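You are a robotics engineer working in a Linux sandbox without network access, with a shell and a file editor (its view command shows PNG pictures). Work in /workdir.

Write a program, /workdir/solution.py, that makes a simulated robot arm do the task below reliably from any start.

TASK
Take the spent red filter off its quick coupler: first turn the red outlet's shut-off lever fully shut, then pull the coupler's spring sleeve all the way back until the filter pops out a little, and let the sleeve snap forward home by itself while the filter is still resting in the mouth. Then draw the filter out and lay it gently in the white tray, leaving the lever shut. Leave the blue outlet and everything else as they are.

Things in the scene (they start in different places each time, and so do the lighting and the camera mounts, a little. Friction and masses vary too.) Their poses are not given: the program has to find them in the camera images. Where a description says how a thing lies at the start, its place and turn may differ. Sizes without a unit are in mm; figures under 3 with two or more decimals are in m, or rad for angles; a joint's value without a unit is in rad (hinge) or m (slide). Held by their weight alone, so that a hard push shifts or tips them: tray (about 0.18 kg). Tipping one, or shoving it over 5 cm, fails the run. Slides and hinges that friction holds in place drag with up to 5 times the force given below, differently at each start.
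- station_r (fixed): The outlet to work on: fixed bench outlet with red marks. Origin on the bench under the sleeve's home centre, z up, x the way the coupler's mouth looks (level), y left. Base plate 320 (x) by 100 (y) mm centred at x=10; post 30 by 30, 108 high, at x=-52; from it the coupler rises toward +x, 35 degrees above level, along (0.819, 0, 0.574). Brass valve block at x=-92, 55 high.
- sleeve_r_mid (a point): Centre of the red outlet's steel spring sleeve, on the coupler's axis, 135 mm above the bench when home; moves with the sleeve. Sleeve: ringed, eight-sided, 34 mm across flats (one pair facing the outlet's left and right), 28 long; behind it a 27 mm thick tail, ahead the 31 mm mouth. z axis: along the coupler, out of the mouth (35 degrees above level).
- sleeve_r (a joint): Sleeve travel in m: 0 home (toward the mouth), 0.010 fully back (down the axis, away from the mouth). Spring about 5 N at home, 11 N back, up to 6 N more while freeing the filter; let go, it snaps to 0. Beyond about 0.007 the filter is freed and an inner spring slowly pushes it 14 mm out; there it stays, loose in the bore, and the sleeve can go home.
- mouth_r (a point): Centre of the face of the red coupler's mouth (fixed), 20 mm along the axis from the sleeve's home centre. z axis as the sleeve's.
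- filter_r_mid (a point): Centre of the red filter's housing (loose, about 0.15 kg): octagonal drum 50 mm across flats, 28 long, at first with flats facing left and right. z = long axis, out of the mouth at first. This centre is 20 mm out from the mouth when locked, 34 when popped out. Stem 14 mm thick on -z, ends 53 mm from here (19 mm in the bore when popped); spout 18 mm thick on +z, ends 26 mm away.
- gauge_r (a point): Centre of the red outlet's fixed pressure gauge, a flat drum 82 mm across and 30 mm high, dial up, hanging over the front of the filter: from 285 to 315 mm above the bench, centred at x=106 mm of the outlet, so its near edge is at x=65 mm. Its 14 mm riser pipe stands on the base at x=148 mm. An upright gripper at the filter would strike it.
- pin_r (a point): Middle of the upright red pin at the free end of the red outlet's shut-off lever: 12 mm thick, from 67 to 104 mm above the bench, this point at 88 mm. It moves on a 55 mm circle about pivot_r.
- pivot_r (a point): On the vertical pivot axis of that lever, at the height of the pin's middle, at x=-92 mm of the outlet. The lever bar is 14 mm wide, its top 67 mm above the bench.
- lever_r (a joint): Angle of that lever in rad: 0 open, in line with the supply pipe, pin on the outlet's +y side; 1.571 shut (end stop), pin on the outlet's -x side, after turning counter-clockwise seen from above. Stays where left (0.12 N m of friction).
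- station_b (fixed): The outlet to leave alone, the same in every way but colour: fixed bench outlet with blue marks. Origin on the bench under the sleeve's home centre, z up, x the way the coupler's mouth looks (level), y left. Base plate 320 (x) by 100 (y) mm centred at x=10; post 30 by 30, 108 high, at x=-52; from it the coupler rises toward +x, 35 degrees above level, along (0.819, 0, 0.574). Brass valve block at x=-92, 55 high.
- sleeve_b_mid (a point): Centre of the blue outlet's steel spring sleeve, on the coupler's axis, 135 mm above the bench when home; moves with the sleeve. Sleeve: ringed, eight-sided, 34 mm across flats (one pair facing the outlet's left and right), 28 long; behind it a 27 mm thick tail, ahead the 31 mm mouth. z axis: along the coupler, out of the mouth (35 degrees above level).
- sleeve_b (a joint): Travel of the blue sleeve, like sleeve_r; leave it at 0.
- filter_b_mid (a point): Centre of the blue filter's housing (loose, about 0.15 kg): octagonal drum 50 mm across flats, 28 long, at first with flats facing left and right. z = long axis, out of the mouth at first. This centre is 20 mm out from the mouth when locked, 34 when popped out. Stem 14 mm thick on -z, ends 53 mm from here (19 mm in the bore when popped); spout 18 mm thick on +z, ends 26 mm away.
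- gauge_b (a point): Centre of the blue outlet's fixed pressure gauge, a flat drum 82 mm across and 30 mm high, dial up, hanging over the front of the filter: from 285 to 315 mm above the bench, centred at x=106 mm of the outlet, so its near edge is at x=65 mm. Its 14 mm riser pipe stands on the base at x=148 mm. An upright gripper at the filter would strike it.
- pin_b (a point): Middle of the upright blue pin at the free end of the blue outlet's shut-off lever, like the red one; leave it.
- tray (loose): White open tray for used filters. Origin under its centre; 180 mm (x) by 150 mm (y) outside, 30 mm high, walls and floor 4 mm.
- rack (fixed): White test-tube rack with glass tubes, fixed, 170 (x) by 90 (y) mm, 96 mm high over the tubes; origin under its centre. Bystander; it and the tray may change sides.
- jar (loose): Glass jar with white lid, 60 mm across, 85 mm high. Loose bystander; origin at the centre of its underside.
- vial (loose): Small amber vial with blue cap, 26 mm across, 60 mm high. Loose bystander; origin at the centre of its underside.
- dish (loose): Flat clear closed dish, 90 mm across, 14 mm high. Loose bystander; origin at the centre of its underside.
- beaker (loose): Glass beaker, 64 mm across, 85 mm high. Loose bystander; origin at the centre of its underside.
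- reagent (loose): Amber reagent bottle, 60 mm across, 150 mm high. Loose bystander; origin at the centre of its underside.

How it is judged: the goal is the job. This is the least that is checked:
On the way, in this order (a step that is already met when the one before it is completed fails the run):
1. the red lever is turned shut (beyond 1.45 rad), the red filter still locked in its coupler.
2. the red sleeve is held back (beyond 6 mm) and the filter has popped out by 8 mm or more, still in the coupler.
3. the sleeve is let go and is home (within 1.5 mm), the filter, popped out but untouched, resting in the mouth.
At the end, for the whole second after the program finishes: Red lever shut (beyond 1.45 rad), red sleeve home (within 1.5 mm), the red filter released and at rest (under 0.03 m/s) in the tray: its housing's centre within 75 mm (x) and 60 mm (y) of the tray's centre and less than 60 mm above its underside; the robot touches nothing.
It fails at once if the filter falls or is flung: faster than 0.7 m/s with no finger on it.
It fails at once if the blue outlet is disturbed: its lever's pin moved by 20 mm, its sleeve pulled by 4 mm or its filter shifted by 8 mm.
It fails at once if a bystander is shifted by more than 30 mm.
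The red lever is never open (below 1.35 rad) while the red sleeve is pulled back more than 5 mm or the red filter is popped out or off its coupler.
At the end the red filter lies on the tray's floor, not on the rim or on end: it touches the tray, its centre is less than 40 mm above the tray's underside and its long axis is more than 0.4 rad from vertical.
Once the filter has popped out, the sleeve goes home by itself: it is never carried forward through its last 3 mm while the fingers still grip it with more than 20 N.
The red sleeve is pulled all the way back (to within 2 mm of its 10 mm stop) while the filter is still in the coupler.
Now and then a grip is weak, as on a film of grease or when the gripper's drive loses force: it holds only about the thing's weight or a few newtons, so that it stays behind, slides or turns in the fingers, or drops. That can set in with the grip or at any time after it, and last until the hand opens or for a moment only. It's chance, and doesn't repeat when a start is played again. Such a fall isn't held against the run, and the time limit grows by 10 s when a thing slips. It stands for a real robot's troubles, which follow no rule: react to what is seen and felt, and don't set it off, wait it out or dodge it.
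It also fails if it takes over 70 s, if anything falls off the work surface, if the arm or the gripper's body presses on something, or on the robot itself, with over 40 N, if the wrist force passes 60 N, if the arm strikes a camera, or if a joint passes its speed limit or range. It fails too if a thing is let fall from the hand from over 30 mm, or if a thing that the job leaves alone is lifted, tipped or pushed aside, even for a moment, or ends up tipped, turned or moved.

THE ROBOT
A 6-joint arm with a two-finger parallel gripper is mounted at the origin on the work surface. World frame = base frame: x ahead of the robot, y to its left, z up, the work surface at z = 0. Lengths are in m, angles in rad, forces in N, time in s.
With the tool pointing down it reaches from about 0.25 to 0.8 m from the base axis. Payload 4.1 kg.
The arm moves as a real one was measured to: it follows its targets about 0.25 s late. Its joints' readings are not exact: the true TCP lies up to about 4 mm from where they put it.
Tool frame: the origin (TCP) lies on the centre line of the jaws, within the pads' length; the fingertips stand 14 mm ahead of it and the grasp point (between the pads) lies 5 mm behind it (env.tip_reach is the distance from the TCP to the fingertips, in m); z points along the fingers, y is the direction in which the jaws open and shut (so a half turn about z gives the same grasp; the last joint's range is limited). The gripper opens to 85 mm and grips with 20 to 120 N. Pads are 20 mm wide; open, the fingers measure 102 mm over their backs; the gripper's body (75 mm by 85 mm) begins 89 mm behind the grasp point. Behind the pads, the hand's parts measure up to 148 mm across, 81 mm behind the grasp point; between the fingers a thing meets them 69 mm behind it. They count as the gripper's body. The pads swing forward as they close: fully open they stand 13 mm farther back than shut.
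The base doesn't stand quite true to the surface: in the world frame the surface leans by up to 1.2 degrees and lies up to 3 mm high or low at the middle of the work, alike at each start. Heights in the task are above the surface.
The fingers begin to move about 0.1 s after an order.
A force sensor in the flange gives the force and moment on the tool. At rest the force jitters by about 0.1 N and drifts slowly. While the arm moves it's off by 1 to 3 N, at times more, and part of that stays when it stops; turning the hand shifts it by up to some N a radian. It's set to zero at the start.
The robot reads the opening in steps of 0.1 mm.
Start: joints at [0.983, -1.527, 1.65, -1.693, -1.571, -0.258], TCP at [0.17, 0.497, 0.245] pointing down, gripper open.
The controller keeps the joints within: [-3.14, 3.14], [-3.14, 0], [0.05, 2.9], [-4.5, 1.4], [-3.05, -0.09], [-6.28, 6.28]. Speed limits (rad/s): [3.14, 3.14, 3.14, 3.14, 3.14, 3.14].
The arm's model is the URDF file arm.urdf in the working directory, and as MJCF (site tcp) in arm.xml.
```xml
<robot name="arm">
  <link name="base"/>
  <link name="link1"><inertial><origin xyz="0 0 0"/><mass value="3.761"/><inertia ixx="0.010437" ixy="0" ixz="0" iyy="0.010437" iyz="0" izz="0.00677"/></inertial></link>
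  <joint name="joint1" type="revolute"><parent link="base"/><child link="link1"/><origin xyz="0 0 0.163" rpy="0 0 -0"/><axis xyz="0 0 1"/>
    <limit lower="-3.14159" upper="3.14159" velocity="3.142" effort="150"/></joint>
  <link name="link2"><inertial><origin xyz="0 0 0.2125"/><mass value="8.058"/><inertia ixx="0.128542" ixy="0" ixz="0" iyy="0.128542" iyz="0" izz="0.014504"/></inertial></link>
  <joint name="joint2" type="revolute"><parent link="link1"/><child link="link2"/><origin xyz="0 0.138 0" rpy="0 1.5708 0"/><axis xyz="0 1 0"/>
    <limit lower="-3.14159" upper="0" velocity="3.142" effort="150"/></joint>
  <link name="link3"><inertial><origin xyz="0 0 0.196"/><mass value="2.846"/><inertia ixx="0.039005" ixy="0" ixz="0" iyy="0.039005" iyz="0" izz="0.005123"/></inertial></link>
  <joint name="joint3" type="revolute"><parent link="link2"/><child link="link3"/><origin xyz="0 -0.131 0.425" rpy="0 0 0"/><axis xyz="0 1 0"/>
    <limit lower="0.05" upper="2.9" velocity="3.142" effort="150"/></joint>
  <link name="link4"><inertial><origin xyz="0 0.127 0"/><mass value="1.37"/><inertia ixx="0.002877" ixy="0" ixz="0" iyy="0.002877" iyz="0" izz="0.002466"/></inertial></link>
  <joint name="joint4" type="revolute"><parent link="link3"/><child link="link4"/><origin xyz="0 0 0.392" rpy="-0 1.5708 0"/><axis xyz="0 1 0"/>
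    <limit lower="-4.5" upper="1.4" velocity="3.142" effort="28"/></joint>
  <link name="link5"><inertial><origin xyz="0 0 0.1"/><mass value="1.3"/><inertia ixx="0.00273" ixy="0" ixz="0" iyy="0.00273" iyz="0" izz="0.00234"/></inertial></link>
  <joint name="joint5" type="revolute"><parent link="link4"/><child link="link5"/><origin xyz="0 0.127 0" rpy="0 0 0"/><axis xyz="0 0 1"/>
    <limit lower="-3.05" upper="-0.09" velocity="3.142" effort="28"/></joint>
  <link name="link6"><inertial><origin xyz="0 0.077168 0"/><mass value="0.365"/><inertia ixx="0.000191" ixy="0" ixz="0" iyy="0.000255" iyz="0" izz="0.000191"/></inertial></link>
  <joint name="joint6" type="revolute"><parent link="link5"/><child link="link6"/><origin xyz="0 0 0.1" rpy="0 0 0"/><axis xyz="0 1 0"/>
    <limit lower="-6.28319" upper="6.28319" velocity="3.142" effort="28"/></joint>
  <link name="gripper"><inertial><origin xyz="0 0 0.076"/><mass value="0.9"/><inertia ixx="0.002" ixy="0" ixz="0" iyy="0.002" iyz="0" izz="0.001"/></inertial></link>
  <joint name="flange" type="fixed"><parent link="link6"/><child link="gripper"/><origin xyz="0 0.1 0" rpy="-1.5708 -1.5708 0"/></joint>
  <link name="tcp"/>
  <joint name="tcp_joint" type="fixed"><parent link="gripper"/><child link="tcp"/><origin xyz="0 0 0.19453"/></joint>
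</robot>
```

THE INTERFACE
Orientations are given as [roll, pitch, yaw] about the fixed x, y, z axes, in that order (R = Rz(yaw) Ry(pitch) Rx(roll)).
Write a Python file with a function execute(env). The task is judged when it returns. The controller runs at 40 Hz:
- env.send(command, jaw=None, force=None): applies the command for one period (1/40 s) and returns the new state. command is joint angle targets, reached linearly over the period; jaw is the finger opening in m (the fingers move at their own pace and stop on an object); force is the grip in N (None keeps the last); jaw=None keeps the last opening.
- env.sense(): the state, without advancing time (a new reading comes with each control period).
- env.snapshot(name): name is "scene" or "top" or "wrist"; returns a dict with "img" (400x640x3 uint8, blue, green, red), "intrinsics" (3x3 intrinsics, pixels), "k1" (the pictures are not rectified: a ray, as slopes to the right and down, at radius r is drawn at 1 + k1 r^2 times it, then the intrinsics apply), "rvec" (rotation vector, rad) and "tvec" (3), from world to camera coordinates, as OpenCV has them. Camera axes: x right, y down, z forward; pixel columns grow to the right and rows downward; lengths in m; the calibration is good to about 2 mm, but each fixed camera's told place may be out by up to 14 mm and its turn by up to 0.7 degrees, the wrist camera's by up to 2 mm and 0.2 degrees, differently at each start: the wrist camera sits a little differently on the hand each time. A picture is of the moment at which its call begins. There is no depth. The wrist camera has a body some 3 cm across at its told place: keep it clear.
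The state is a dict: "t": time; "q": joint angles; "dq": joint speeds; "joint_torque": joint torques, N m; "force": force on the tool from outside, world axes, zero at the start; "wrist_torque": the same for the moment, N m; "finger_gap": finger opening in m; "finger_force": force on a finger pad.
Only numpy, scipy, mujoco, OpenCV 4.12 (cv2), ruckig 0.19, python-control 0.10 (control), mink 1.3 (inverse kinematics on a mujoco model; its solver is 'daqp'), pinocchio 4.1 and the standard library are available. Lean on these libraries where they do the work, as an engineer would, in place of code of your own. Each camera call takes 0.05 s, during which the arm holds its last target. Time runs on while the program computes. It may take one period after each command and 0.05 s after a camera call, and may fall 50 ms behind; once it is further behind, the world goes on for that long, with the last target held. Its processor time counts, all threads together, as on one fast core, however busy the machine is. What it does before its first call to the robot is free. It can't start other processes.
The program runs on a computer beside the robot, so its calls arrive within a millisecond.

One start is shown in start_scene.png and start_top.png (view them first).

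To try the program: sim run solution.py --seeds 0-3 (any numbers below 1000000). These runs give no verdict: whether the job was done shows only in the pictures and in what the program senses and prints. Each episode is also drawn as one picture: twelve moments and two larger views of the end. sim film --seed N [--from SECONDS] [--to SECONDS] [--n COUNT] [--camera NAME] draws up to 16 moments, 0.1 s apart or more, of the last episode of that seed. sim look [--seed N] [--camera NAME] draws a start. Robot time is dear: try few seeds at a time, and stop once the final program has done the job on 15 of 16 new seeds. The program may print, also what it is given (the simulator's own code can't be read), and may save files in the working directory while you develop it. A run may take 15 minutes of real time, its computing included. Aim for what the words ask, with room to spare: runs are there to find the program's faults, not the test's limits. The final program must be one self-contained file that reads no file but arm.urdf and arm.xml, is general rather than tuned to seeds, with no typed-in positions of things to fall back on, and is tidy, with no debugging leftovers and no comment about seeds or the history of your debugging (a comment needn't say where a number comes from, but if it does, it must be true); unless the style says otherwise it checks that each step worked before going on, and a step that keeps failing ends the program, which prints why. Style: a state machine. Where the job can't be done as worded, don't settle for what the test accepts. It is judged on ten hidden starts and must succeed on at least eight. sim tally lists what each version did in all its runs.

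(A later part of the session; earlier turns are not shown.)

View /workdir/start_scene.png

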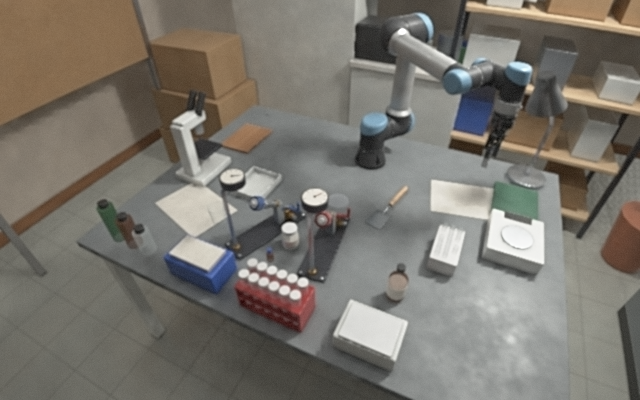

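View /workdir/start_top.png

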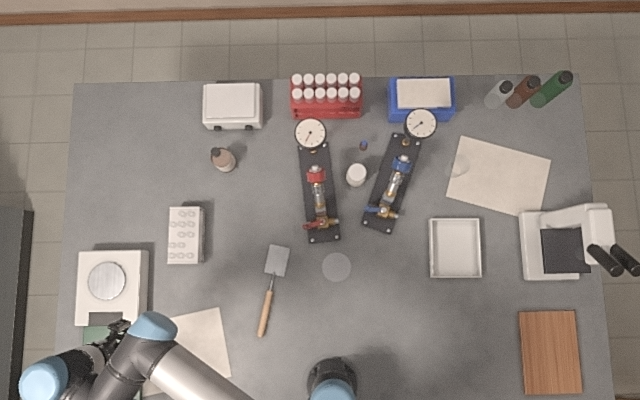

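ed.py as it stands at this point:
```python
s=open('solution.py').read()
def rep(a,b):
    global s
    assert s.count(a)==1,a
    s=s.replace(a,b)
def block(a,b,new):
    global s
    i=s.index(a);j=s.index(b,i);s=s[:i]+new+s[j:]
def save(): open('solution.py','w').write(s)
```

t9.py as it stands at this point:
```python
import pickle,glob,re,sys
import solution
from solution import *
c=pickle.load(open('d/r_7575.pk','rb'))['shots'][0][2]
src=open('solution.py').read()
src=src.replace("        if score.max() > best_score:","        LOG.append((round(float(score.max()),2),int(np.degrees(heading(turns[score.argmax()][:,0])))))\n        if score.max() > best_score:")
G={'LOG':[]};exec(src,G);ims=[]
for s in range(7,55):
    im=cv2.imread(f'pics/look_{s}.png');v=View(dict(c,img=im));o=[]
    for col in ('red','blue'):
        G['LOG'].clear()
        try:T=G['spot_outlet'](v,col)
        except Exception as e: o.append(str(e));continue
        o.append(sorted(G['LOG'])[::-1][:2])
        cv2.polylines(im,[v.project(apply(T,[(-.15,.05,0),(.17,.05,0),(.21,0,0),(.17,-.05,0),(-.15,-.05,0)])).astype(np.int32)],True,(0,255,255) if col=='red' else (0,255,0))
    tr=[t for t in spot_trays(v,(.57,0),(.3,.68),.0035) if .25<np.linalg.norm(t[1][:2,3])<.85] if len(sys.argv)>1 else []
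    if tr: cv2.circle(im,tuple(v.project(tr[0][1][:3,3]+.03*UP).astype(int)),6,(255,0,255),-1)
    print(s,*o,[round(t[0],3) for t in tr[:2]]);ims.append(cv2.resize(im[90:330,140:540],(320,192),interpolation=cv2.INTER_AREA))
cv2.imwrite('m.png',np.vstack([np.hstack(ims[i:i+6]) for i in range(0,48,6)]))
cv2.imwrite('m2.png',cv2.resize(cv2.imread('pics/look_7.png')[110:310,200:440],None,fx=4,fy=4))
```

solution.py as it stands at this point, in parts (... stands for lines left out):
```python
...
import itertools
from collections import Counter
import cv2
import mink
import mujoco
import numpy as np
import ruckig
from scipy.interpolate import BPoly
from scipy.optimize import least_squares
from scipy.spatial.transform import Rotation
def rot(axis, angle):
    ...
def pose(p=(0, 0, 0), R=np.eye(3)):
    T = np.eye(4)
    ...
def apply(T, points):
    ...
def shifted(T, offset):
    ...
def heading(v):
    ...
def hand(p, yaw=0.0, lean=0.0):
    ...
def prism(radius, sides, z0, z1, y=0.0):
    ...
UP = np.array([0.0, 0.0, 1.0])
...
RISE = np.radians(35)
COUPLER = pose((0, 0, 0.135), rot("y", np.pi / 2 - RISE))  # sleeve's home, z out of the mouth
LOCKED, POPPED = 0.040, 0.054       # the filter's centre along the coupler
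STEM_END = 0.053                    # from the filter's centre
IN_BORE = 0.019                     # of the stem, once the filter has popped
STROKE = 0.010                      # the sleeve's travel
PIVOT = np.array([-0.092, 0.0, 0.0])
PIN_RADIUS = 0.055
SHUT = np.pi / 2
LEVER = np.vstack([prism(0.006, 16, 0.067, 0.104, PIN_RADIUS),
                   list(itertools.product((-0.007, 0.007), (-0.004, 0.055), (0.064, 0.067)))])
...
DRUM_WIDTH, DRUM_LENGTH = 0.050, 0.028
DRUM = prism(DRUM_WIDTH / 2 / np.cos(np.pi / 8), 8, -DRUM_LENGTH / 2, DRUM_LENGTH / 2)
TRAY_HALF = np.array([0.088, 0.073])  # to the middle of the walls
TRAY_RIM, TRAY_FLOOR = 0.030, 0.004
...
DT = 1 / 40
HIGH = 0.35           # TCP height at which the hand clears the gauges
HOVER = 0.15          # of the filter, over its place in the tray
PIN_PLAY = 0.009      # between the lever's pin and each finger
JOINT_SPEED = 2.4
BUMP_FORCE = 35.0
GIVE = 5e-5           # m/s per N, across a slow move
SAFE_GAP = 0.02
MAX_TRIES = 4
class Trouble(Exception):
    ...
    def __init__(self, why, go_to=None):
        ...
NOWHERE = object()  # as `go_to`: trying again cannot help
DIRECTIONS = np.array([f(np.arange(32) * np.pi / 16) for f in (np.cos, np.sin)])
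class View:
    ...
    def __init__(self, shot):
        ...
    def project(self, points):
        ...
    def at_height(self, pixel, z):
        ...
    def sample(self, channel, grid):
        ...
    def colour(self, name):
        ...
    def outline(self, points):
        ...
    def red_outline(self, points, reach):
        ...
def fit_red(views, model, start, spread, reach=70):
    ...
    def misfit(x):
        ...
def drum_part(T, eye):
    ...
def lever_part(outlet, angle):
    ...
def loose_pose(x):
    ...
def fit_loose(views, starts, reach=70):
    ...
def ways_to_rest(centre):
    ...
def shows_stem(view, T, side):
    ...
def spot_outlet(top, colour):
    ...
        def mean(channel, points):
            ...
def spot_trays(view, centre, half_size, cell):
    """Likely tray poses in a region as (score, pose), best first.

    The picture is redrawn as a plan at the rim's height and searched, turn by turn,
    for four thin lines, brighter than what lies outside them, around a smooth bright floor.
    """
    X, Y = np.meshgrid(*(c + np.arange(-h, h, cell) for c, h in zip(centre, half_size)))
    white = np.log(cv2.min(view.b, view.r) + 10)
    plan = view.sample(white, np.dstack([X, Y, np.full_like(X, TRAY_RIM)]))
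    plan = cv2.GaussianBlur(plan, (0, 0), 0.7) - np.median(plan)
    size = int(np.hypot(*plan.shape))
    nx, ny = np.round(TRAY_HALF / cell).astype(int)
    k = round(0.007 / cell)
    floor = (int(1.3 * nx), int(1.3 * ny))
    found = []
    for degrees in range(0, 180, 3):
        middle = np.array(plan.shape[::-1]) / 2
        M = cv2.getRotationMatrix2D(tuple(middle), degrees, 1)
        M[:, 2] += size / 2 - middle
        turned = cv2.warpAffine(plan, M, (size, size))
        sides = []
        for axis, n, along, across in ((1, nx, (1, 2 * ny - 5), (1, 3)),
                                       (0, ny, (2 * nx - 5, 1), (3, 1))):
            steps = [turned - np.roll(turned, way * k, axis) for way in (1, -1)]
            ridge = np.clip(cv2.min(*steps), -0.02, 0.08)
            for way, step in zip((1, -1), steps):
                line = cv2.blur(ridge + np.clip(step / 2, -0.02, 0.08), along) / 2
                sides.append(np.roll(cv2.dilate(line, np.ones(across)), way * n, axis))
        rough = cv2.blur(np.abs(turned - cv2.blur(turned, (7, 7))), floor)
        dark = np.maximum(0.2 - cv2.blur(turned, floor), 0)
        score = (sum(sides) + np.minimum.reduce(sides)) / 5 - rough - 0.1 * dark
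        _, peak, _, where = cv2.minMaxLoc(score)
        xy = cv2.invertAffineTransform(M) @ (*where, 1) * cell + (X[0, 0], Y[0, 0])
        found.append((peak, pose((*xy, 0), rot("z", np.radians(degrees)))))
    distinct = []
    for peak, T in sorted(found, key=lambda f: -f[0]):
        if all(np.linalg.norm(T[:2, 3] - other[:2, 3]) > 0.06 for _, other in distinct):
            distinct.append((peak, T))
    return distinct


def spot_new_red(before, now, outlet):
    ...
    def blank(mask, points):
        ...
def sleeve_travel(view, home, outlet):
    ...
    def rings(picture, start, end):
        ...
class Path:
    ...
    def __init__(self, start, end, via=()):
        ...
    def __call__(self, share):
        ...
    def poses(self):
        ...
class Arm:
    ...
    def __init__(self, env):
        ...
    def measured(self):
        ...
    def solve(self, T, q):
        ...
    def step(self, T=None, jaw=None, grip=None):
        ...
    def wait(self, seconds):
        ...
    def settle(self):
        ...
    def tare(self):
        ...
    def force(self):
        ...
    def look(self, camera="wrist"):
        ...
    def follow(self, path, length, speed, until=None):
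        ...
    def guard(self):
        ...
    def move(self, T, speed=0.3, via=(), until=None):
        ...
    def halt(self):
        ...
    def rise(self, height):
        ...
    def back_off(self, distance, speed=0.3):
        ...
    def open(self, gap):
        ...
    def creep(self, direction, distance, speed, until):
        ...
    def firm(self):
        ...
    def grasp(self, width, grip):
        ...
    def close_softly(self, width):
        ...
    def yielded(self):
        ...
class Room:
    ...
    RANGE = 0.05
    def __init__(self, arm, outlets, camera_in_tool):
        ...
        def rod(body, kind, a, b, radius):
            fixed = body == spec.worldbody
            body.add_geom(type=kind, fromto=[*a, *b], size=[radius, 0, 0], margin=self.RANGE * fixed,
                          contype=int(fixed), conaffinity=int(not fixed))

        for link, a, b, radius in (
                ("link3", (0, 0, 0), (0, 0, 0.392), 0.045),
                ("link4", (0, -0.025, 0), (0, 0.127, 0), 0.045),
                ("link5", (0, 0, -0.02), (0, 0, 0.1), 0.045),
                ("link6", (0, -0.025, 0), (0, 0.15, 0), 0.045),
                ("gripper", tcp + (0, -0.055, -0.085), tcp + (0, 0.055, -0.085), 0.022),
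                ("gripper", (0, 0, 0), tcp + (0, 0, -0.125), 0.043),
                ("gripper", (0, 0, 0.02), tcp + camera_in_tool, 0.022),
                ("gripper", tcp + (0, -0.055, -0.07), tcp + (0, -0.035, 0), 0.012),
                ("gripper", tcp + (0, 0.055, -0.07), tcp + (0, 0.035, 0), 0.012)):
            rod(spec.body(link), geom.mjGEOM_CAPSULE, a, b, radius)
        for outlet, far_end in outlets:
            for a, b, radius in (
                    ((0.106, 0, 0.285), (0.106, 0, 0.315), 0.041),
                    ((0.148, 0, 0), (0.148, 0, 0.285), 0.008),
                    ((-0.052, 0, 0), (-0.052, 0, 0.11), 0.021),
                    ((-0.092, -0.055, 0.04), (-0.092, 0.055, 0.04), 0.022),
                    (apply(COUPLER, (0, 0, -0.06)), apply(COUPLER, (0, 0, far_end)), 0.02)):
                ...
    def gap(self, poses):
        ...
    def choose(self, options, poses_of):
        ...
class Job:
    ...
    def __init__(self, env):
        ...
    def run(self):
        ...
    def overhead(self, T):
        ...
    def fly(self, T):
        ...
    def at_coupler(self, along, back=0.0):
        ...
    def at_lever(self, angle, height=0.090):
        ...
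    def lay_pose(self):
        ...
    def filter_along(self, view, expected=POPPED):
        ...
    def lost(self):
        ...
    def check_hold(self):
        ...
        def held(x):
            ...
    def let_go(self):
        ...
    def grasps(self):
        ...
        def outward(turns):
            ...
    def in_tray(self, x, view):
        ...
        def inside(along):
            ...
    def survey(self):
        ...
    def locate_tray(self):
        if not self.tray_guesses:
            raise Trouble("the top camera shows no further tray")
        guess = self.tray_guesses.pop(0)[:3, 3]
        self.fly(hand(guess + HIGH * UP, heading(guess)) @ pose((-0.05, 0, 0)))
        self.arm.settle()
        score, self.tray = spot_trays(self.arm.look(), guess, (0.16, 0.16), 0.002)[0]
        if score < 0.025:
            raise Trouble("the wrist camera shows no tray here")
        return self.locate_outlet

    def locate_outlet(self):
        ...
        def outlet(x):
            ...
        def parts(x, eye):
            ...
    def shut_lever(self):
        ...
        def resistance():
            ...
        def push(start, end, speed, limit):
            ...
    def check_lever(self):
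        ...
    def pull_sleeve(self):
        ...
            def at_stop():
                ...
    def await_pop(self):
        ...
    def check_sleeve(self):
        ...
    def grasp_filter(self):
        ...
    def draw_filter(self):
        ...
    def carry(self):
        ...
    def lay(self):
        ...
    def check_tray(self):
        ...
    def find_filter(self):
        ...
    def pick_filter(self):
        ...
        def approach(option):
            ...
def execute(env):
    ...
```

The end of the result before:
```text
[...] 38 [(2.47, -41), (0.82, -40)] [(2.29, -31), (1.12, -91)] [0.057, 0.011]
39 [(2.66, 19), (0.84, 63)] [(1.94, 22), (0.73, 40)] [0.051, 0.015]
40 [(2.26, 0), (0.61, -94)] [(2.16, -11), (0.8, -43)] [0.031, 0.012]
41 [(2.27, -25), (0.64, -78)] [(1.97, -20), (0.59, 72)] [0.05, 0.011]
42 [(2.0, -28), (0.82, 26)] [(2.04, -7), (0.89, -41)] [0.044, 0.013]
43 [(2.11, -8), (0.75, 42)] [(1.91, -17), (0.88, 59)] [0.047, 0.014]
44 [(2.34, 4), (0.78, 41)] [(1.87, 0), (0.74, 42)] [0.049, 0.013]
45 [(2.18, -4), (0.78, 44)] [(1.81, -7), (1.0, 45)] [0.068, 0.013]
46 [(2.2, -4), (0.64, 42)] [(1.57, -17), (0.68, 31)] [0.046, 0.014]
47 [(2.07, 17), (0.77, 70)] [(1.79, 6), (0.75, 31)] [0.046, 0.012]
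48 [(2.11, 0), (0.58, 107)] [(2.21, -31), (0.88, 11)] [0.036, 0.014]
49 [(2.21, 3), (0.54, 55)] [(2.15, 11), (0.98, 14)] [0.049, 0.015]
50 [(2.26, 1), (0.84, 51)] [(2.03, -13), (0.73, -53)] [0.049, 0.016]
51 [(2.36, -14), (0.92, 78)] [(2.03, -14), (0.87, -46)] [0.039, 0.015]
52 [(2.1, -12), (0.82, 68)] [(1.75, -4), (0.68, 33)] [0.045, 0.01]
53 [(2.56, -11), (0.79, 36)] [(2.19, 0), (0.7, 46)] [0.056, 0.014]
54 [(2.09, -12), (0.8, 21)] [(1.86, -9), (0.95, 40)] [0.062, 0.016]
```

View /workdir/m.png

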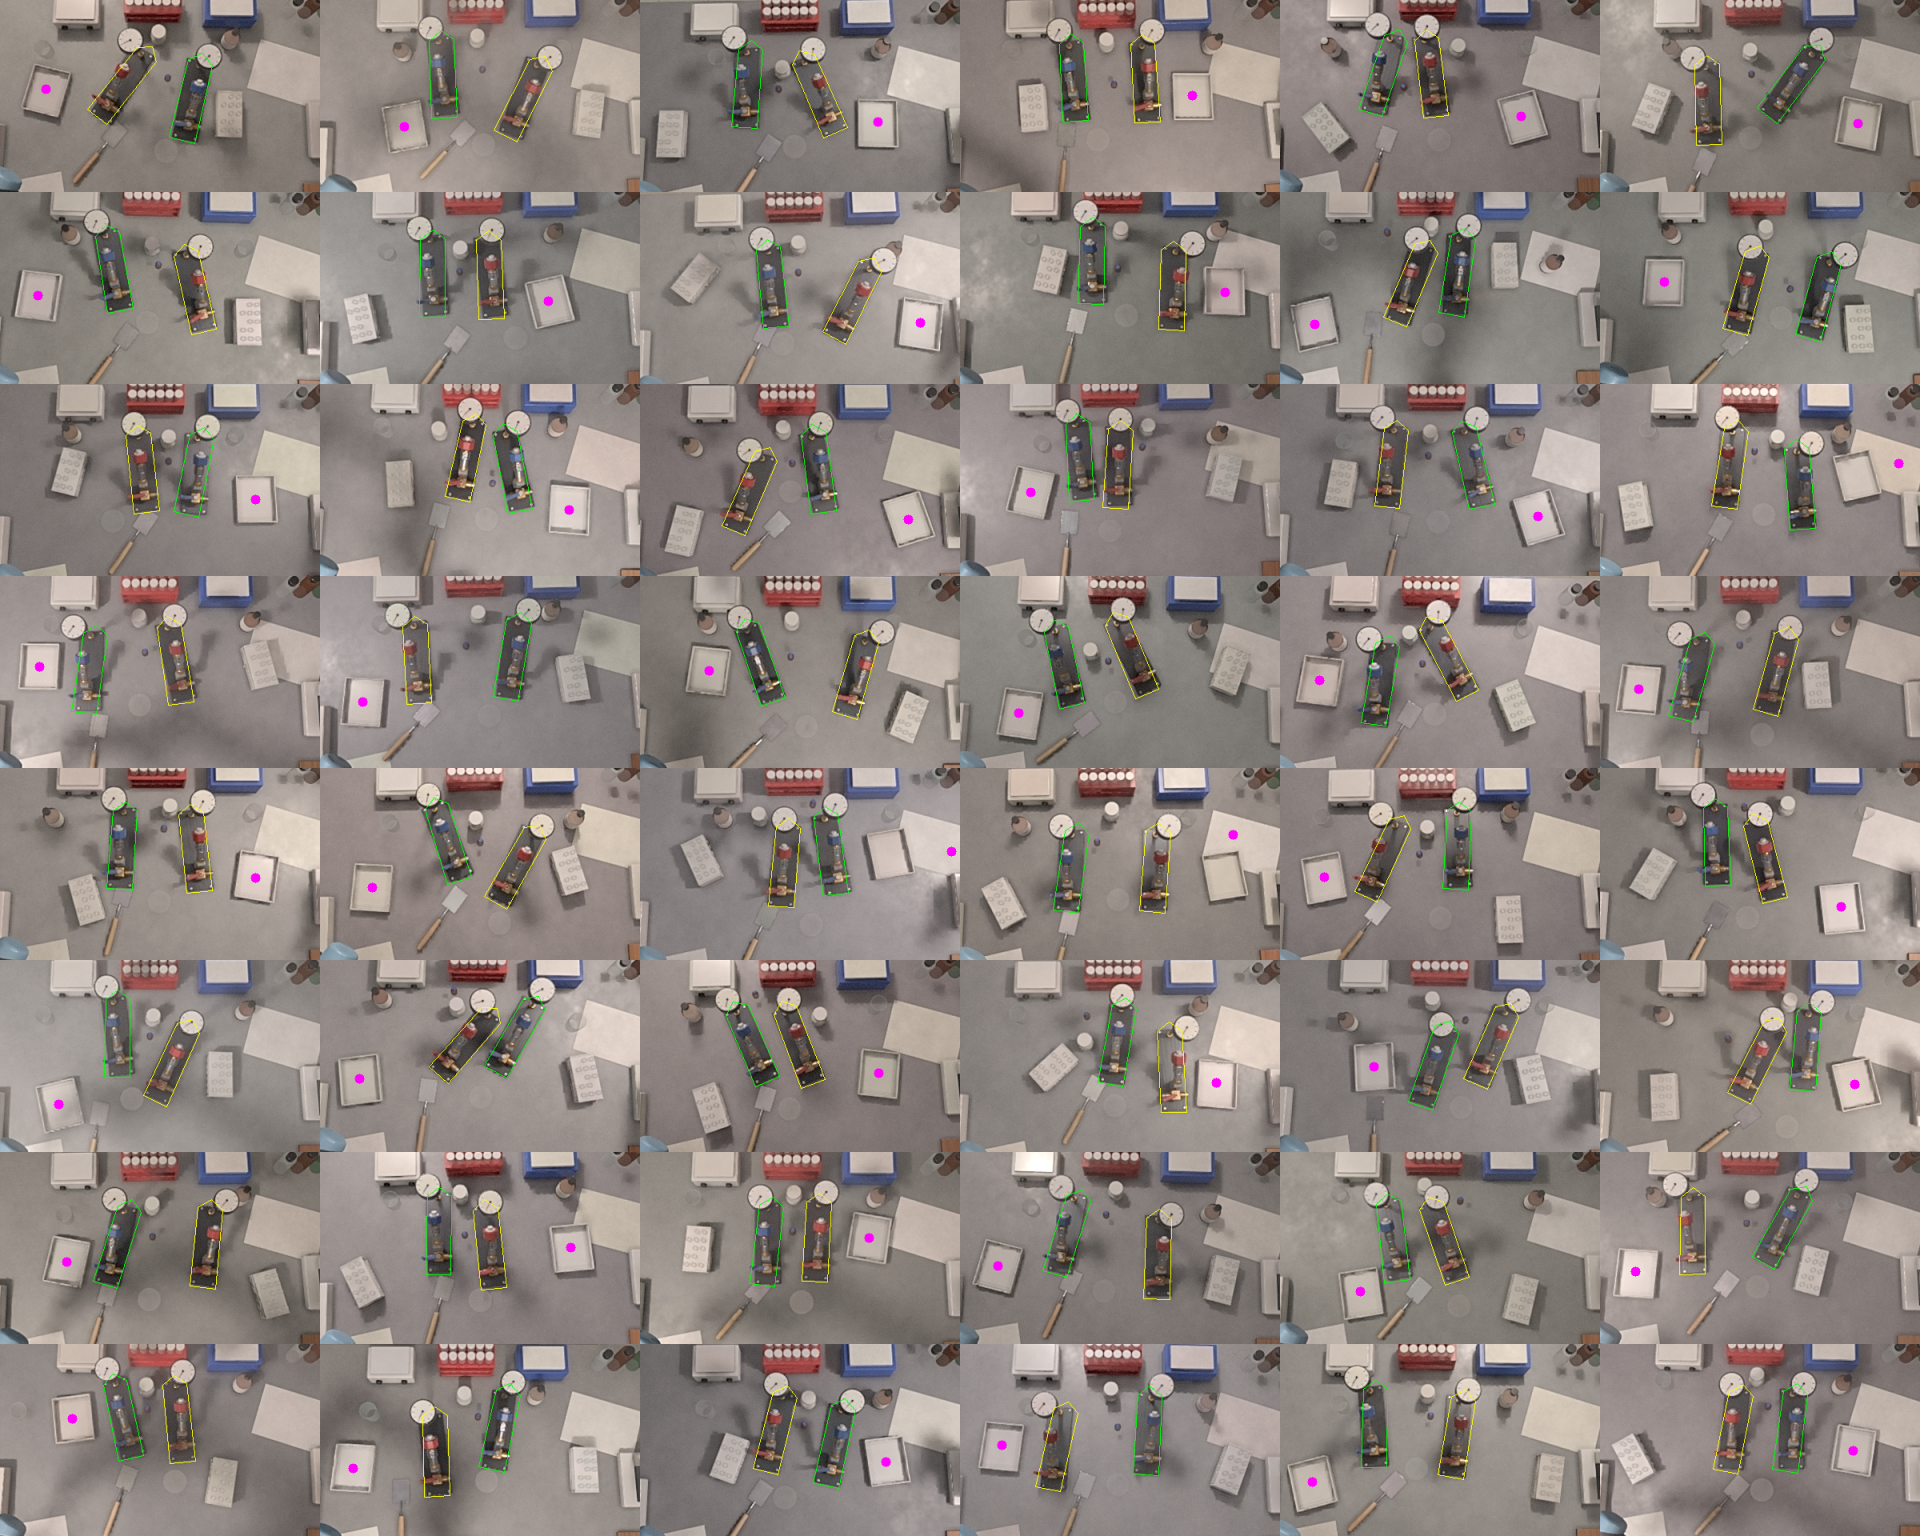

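```bash
cd /workdir; cat > t10.py <<'E'
import pickle,glob
from solution import *
for f in sorted(glob.glob('d/r_*.pk')):
    c=pickle.load(open(f,'rb'))['shots'][0][2];print(c['intrinsics'][0],View(c).eye)
c=pickle.load(open('d/r_7575.pk','rb'))['shots'][0][2]
ims=[]
for s,(x,y) in {24:(465,200),33:(457,200),34:(470,225),26:(192,248),37:(212,270),22:(228,225)}.items():
    im=cv2.imread(f'pics/look_{s}.png');ims.append(cv2.resize(im[y-50:y+50,x-50:x+50],None,fx=6,fy=6,interpolation=cv2.INTER_CUBIC))
    o=[]
    for k in (.94,.97,1,1.03,1.06):
        K=np.array(c['intrinsics']);K[[0,1],[0,1]]*=k
        v=View(dict(c,img=im,intrinsics=K));o.append(round(spot_trays(v,v.at_height((x,y),.03),(.15,.15),.0035)[0][0],3))
    print(s,o)
cv2.imwrite('m.png',np.vstack([np.hstack(ims[:3]),np.hstack(ims[3:])]))
E
python3 t10.py
```

View /workdir/m.png

```text
[423.46902333   0.         328.94395119] [ 0.34921096 -0.01053814  1.34295889]
[423.46902333   0.         328.94395119] [ 0.3151635  -0.02039762  1.31447755]
[423.46902333   0.         328.94395119] [3.33960392e-01 1.26603608e-03 1.31874264e+00]
[423.46902333   0.         328.94395119] [0.33602854 0.0049227  1.34602265]
[423.46902333   0.         328.94395119] [ 0.32213297 -0.02097147  1.32728872]
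[423.46902333   0.         328.94395119] [ 0.35317646 -0.00553231  1.33332887]
[423.46902333   0.         328.94395119] [ 0.35721222 -0.02279408  1.32673483]
[423.46902333   0.         328.94395119] [ 0.31791789 -0.00751545  1.32984797]
24 [0.01, 0.007, 0.005, 0.008, 0.007]
33 [0.013, 0.011, -0.001, -0.003, -0.007]
34 [0.028, 0.022, 0.015, 0.014, 0.005]
26 [0.02, 0.017, 0.018, 0.017, 0.013]
37 [0.013, 0.018, 0.018, 0.016, 0.008]
22 [0.018, 0.024, 0.021, 0.022, 0.015]
```

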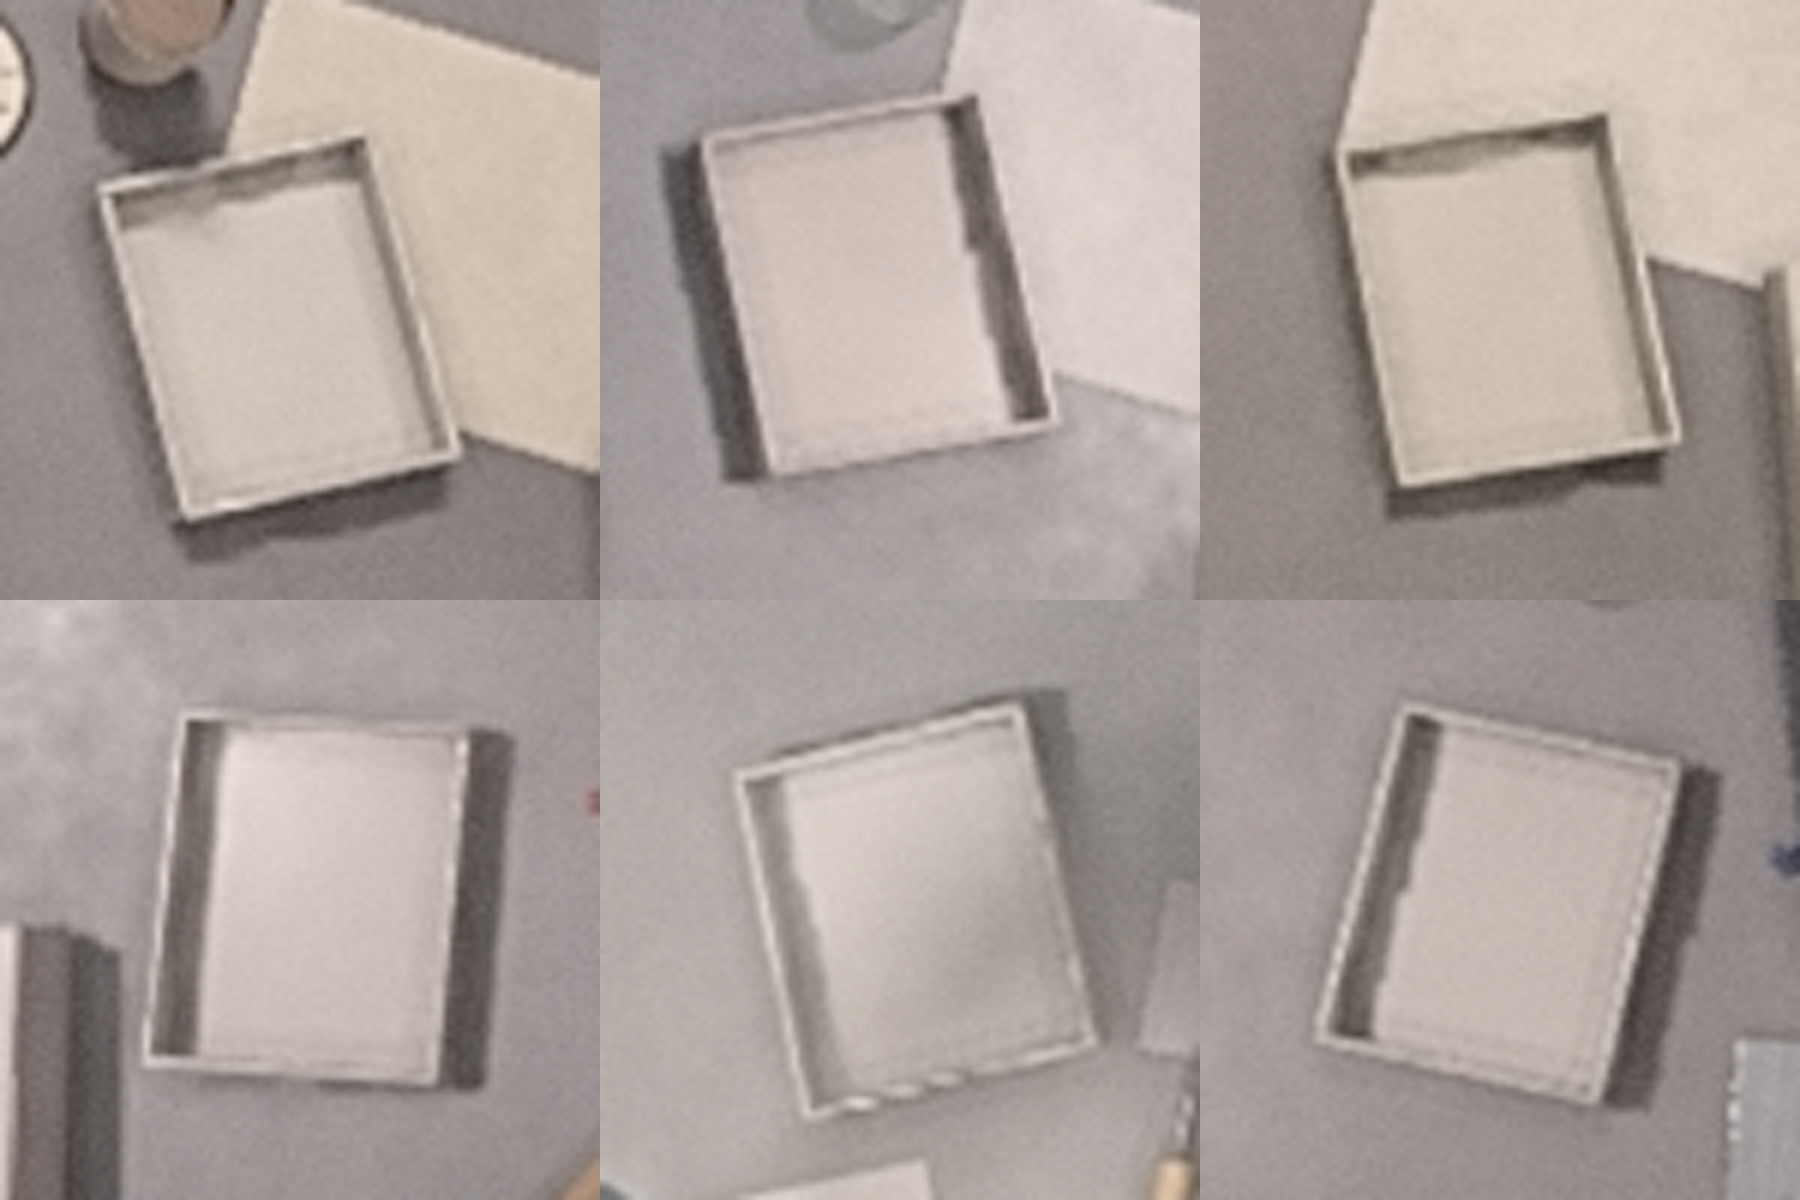

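```bash
cd /workdir; python3 - <<'E'
from ed import *
block("            steps = [turned","        _, peak, _, where",'''            steps = [turned - np.roll(turned, way * k, axis) for way in (1, -1)]
            rim = np.clip(cv2.max(*steps), 0, 0.15) + np.clip(cv2.min(*steps), 0, 0.08)
            line = cv2.dilate(cv2.blur(rim, along), np.ones(across))
            sides += [np.roll(line, n, axis), np.roll(line, -n, axis)]
        rough = cv2.blur(np.abs(turned - cv2.blur(turned, (7, 7))), floor)
        dark = np.maximum(0.15 - cv2.blur(turned, floor), 0)
        score = (sum(sides) / 4 + np.minimum.reduce(sides)) / 2 - 3 * rough - 0.5 * dark
''')
rep("floor = (int(1.3 * nx), int(1.3 * ny))","floor = (int(nx), int(ny))")
rep("for four thin lines, brighter than what lies outside them, around a smooth bright floor.","for four thin lines, brighter than one neighbour or both, around a smooth bright floor.")
save()
E
python3 t9.py 1 | awk '{print $1, $(NF-1), $NF}' | tr '\n' ';'; cat > t11.py <<'E'
import pickle,glob
from solution import *
np.set_printoptions(precision=3,suppress=True,linewidth=170)
for f in sorted(glob.glob('d/r_*.pk')):
    D=pickle.load(open(f,'rb'));V=[View(s[2]) for s in D['shots'][:6]];t=D['tray'][:3,3]
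    print(f,[(round(a,3),T[:2,3]-t[:2],round(float(np.sin(heading(T[:3,0])-heading(D['tray'][:3,0]))),2)) for a,T in spot_trays(V[2],t,(.35,.35),.002)[:2]],
      [(round(a,3),round(np.linalg.norm(T[:3,3]-t),2)) for a,T in spot_trays(V[4],D['red'][:3,3],(.3,.45),.002)[:2]])
E
echo; python3 t11.py
```

View /workdir/m.png

```text
7 10)] [0.17];8 [0.155, 0.052];9 34)] [0.164];10 64)] [0.171];11 33)] [0.171];12 30)] [0.18];13 59)] [0.17];14 -11)] [0.176];15 -34)] [0.163];16 26)] [0.163];17 31)] [0.172];18 -41)] [0.197];19 -42)] [0.148];20 39)] [0.174];21 59)] [0.168];22 42)] [0.149];23 -47)] [0.159];24 56)] [0.15];25 18)] [0.163];26 -11)] [0.11];27 45)] [0.185];28 58)] [0.168];29 35)] [0.167];30 44)] [0.17];31 -45)] [0.159];32 27)] [0.167];33 -47)] [0.133];34 34)] [0.153];35 45)] [0.165];36 -41)] [0.161];37 [0.093, 0.068];38 -91)] [0.183];39 40)] [0.179];40 -43)] [0.15];41 72)] [0.174];42 -41)] [0.169];43 59)] [0.166];44 42)] [0.173];45 45)] [0.207];46 31)] [0.169];47 31)] [0.169];48 11)] [0.155];49 14)] [0.169];50 -53)] [0.171];51 -46)] [0.16];52 33)] [0.169];53 46)] [0.178];54 40)] [0.188];
d/r_2038.pk [(0.209, array([ 0.002, -0.001]), 0.0)] [(0.093, np.float64(0.57)), (0.084, np.float64(0.37))]
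d/r_2194.pk [(0.216, array([0., 0.]), 0.0)] [(0.094, np.float64(0.33))]
d/r_4378.pk [(0.183, array([0., 0.]), 0.0)] [(0.061, np.float64(0.36)), (0.058, np.float64(0.46))]
d/r_5196.pk [(0.214, array([-0.   , -0.004]), 0.0)] [(0.082, np.float64(0.67))]
d/r_6474.pk [(0.151, array([ 0.001, -0.012]), 0.0)] [(0.056, np.float64(0.38)), (0.053, np.float64(0.66))]
d/r_6956.pk [(0.216, array([0., 0.]), 0.0), (0.101, array([-0.206, -0.21 ]), 0.74)] [(0.145, np.float64(0.0))]
d/r_7395.pk [(0.182, array([-0.002, -0.   ]), 0.0)] [(0.076, np.float64(0.04)), (0.062, np.float64(0.3))]
d/r_7575.pk [(0.209, array([0., 0.]), 0.0)] [(0.149, np.float64(0.01)), (0.07, np.float64(0.12))]
```

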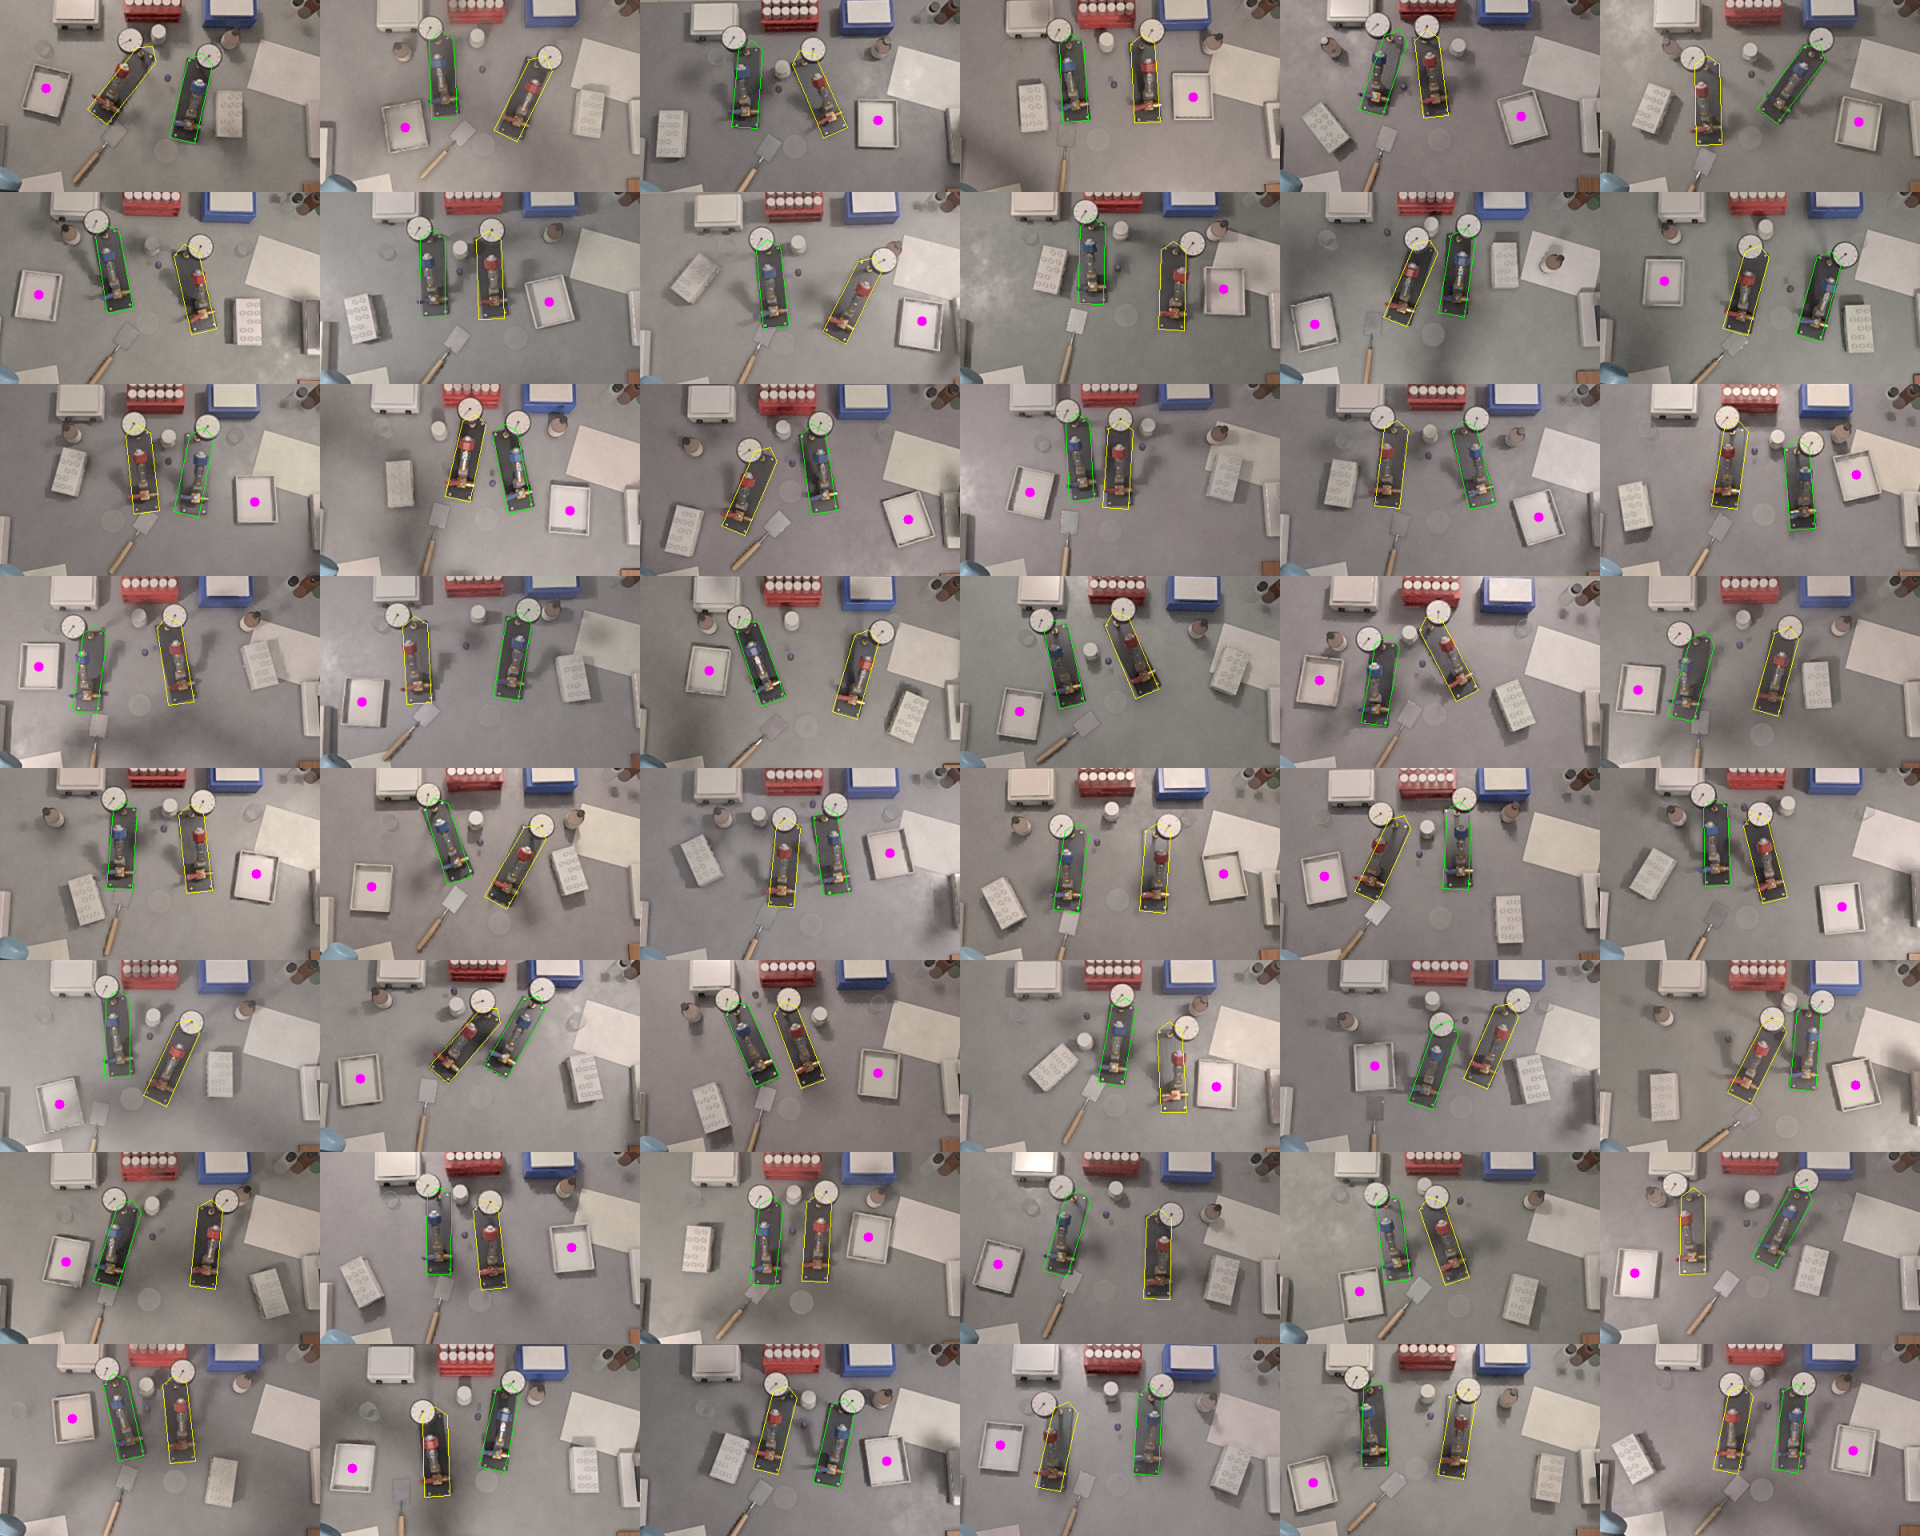

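```bash
cd /workdir; python3 - <<'E'
from ed import *
rep("0.7) - np.median(plan)","0.7) - np.median(white)")
rep("score < 0.025:","score < 0.09:")
save()
E
cat > t12.py <<'E'
import pickle,glob
from solution import *
np.set_printoptions(precision=3,suppress=True,linewidth=170)
ims=[]
for f in sorted(glob.glob('d/r_*.pk')):
    D=pickle.load(open(f,'rb'));sh=D['shots'][2][2];v=View(sh);t=D['tray'][:3,3]
    s,T=spot_trays(v,t+(.01,-.01,0),(.16,.16),.002)[0];print(round(s,3),T[:2,3]-t[:2])
    im=sh['img'].copy();cv2.polylines(im,[v.project(apply(T,[[.09,.075,.03],[-.09,.075,.03],[-.09,-.075,.03],[.09,-.075,.03]])).astype(np.int32)],True,(0,255,0));ims.append(im[:260,160:480])
cv2.imwrite('m.png',np.vstack([np.hstack(ims[:4]),np.hstack(ims[4:])]))
c=pickle.load(open('d/r_7575.pk','rb'))['shots'][0][2]
class E:
    def sense(s): return D['log'][0][0]
src=open('solution.py').read().replace("far_end)), 0.02)):","far_end)), 0.02),(apply(COUPLER,(0,0,.026)),apply(COUPLER,(0,0,.054)),.027),((-.10,.055,.06),(-.10,.055,.104),.016)):")
G={};exec(src,G)
out=[]
for s in range(7,55):
    v=View(dict(c,img=cv2.imread(f'pics/look_{s}.png')));j=Job(E());j.red=spot_outlet(v,'red');j.blue=spot_outlet(v,'blue')
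    tr=[t for t in spot_trays(v,(.57,0),(.3,.68),.0035) if .25<np.linalg.norm(t[1][:2,3])<.85];j.tray=tr[0][1]
    cam=np.array([.083,.018,-.174]);R=G['Room'](j.arm,[(j.blue,.066)],cam);j.room=Room(j.arm,[(j.red,.02),(j.blue,.066)],cam)
    look=[j.red@hand((-.12,y,z),0,l) for y,z,l in ((.08,.35,.26),(-.08,.35,.26),(.07,.28,.3),(-.07,.28,.3),(0,.24,.38))]
    lev=[j.at_lever(a) for a in np.linspace(-.16,1.7,10)]
    cp=[j.at_coupler(a,b) for a in (-.012,0,.054,.085) for b in (0,.06)]
    j.held=pose((0,0,-.003),rot('y',np.pi/2));j.arm.q=j.arm.solve(look[-1],j.arm.q);d=j.lay_pose()
    out.append([s,tr[0][0]*1e3,j.room.gap(look)*1e3,R.gap(lev)*1e3,R.gap(cp)*1e3,j.room.gap([d])*1e3,d[2,2]])
out=np.array(out);print(out.min(0));print(out[out[:,2:6].min(1)<25])
E
python3 t12.py
```

View /workdir/m.png

```text
0.2 [0.005 0.   ]
0.212 [-0.001 -0.   ]
0.185 [ 0.002 -0.004]
0.208 [-0.001 -0.003]
0.149 [ 0.    -0.011]
0.221 [ 0.    -0.004]
0.184 [-0.  0.]
0.218 [0.    0.001]
[ 7.    99.146 44.952 28.576 50.    20.454 -1.   ]
[[ 25.    163.246  50.     50.     50.     20.965  -1.   ]
 [ 52.    169.292  50.     50.     50.     20.454  -1.   ]]
```

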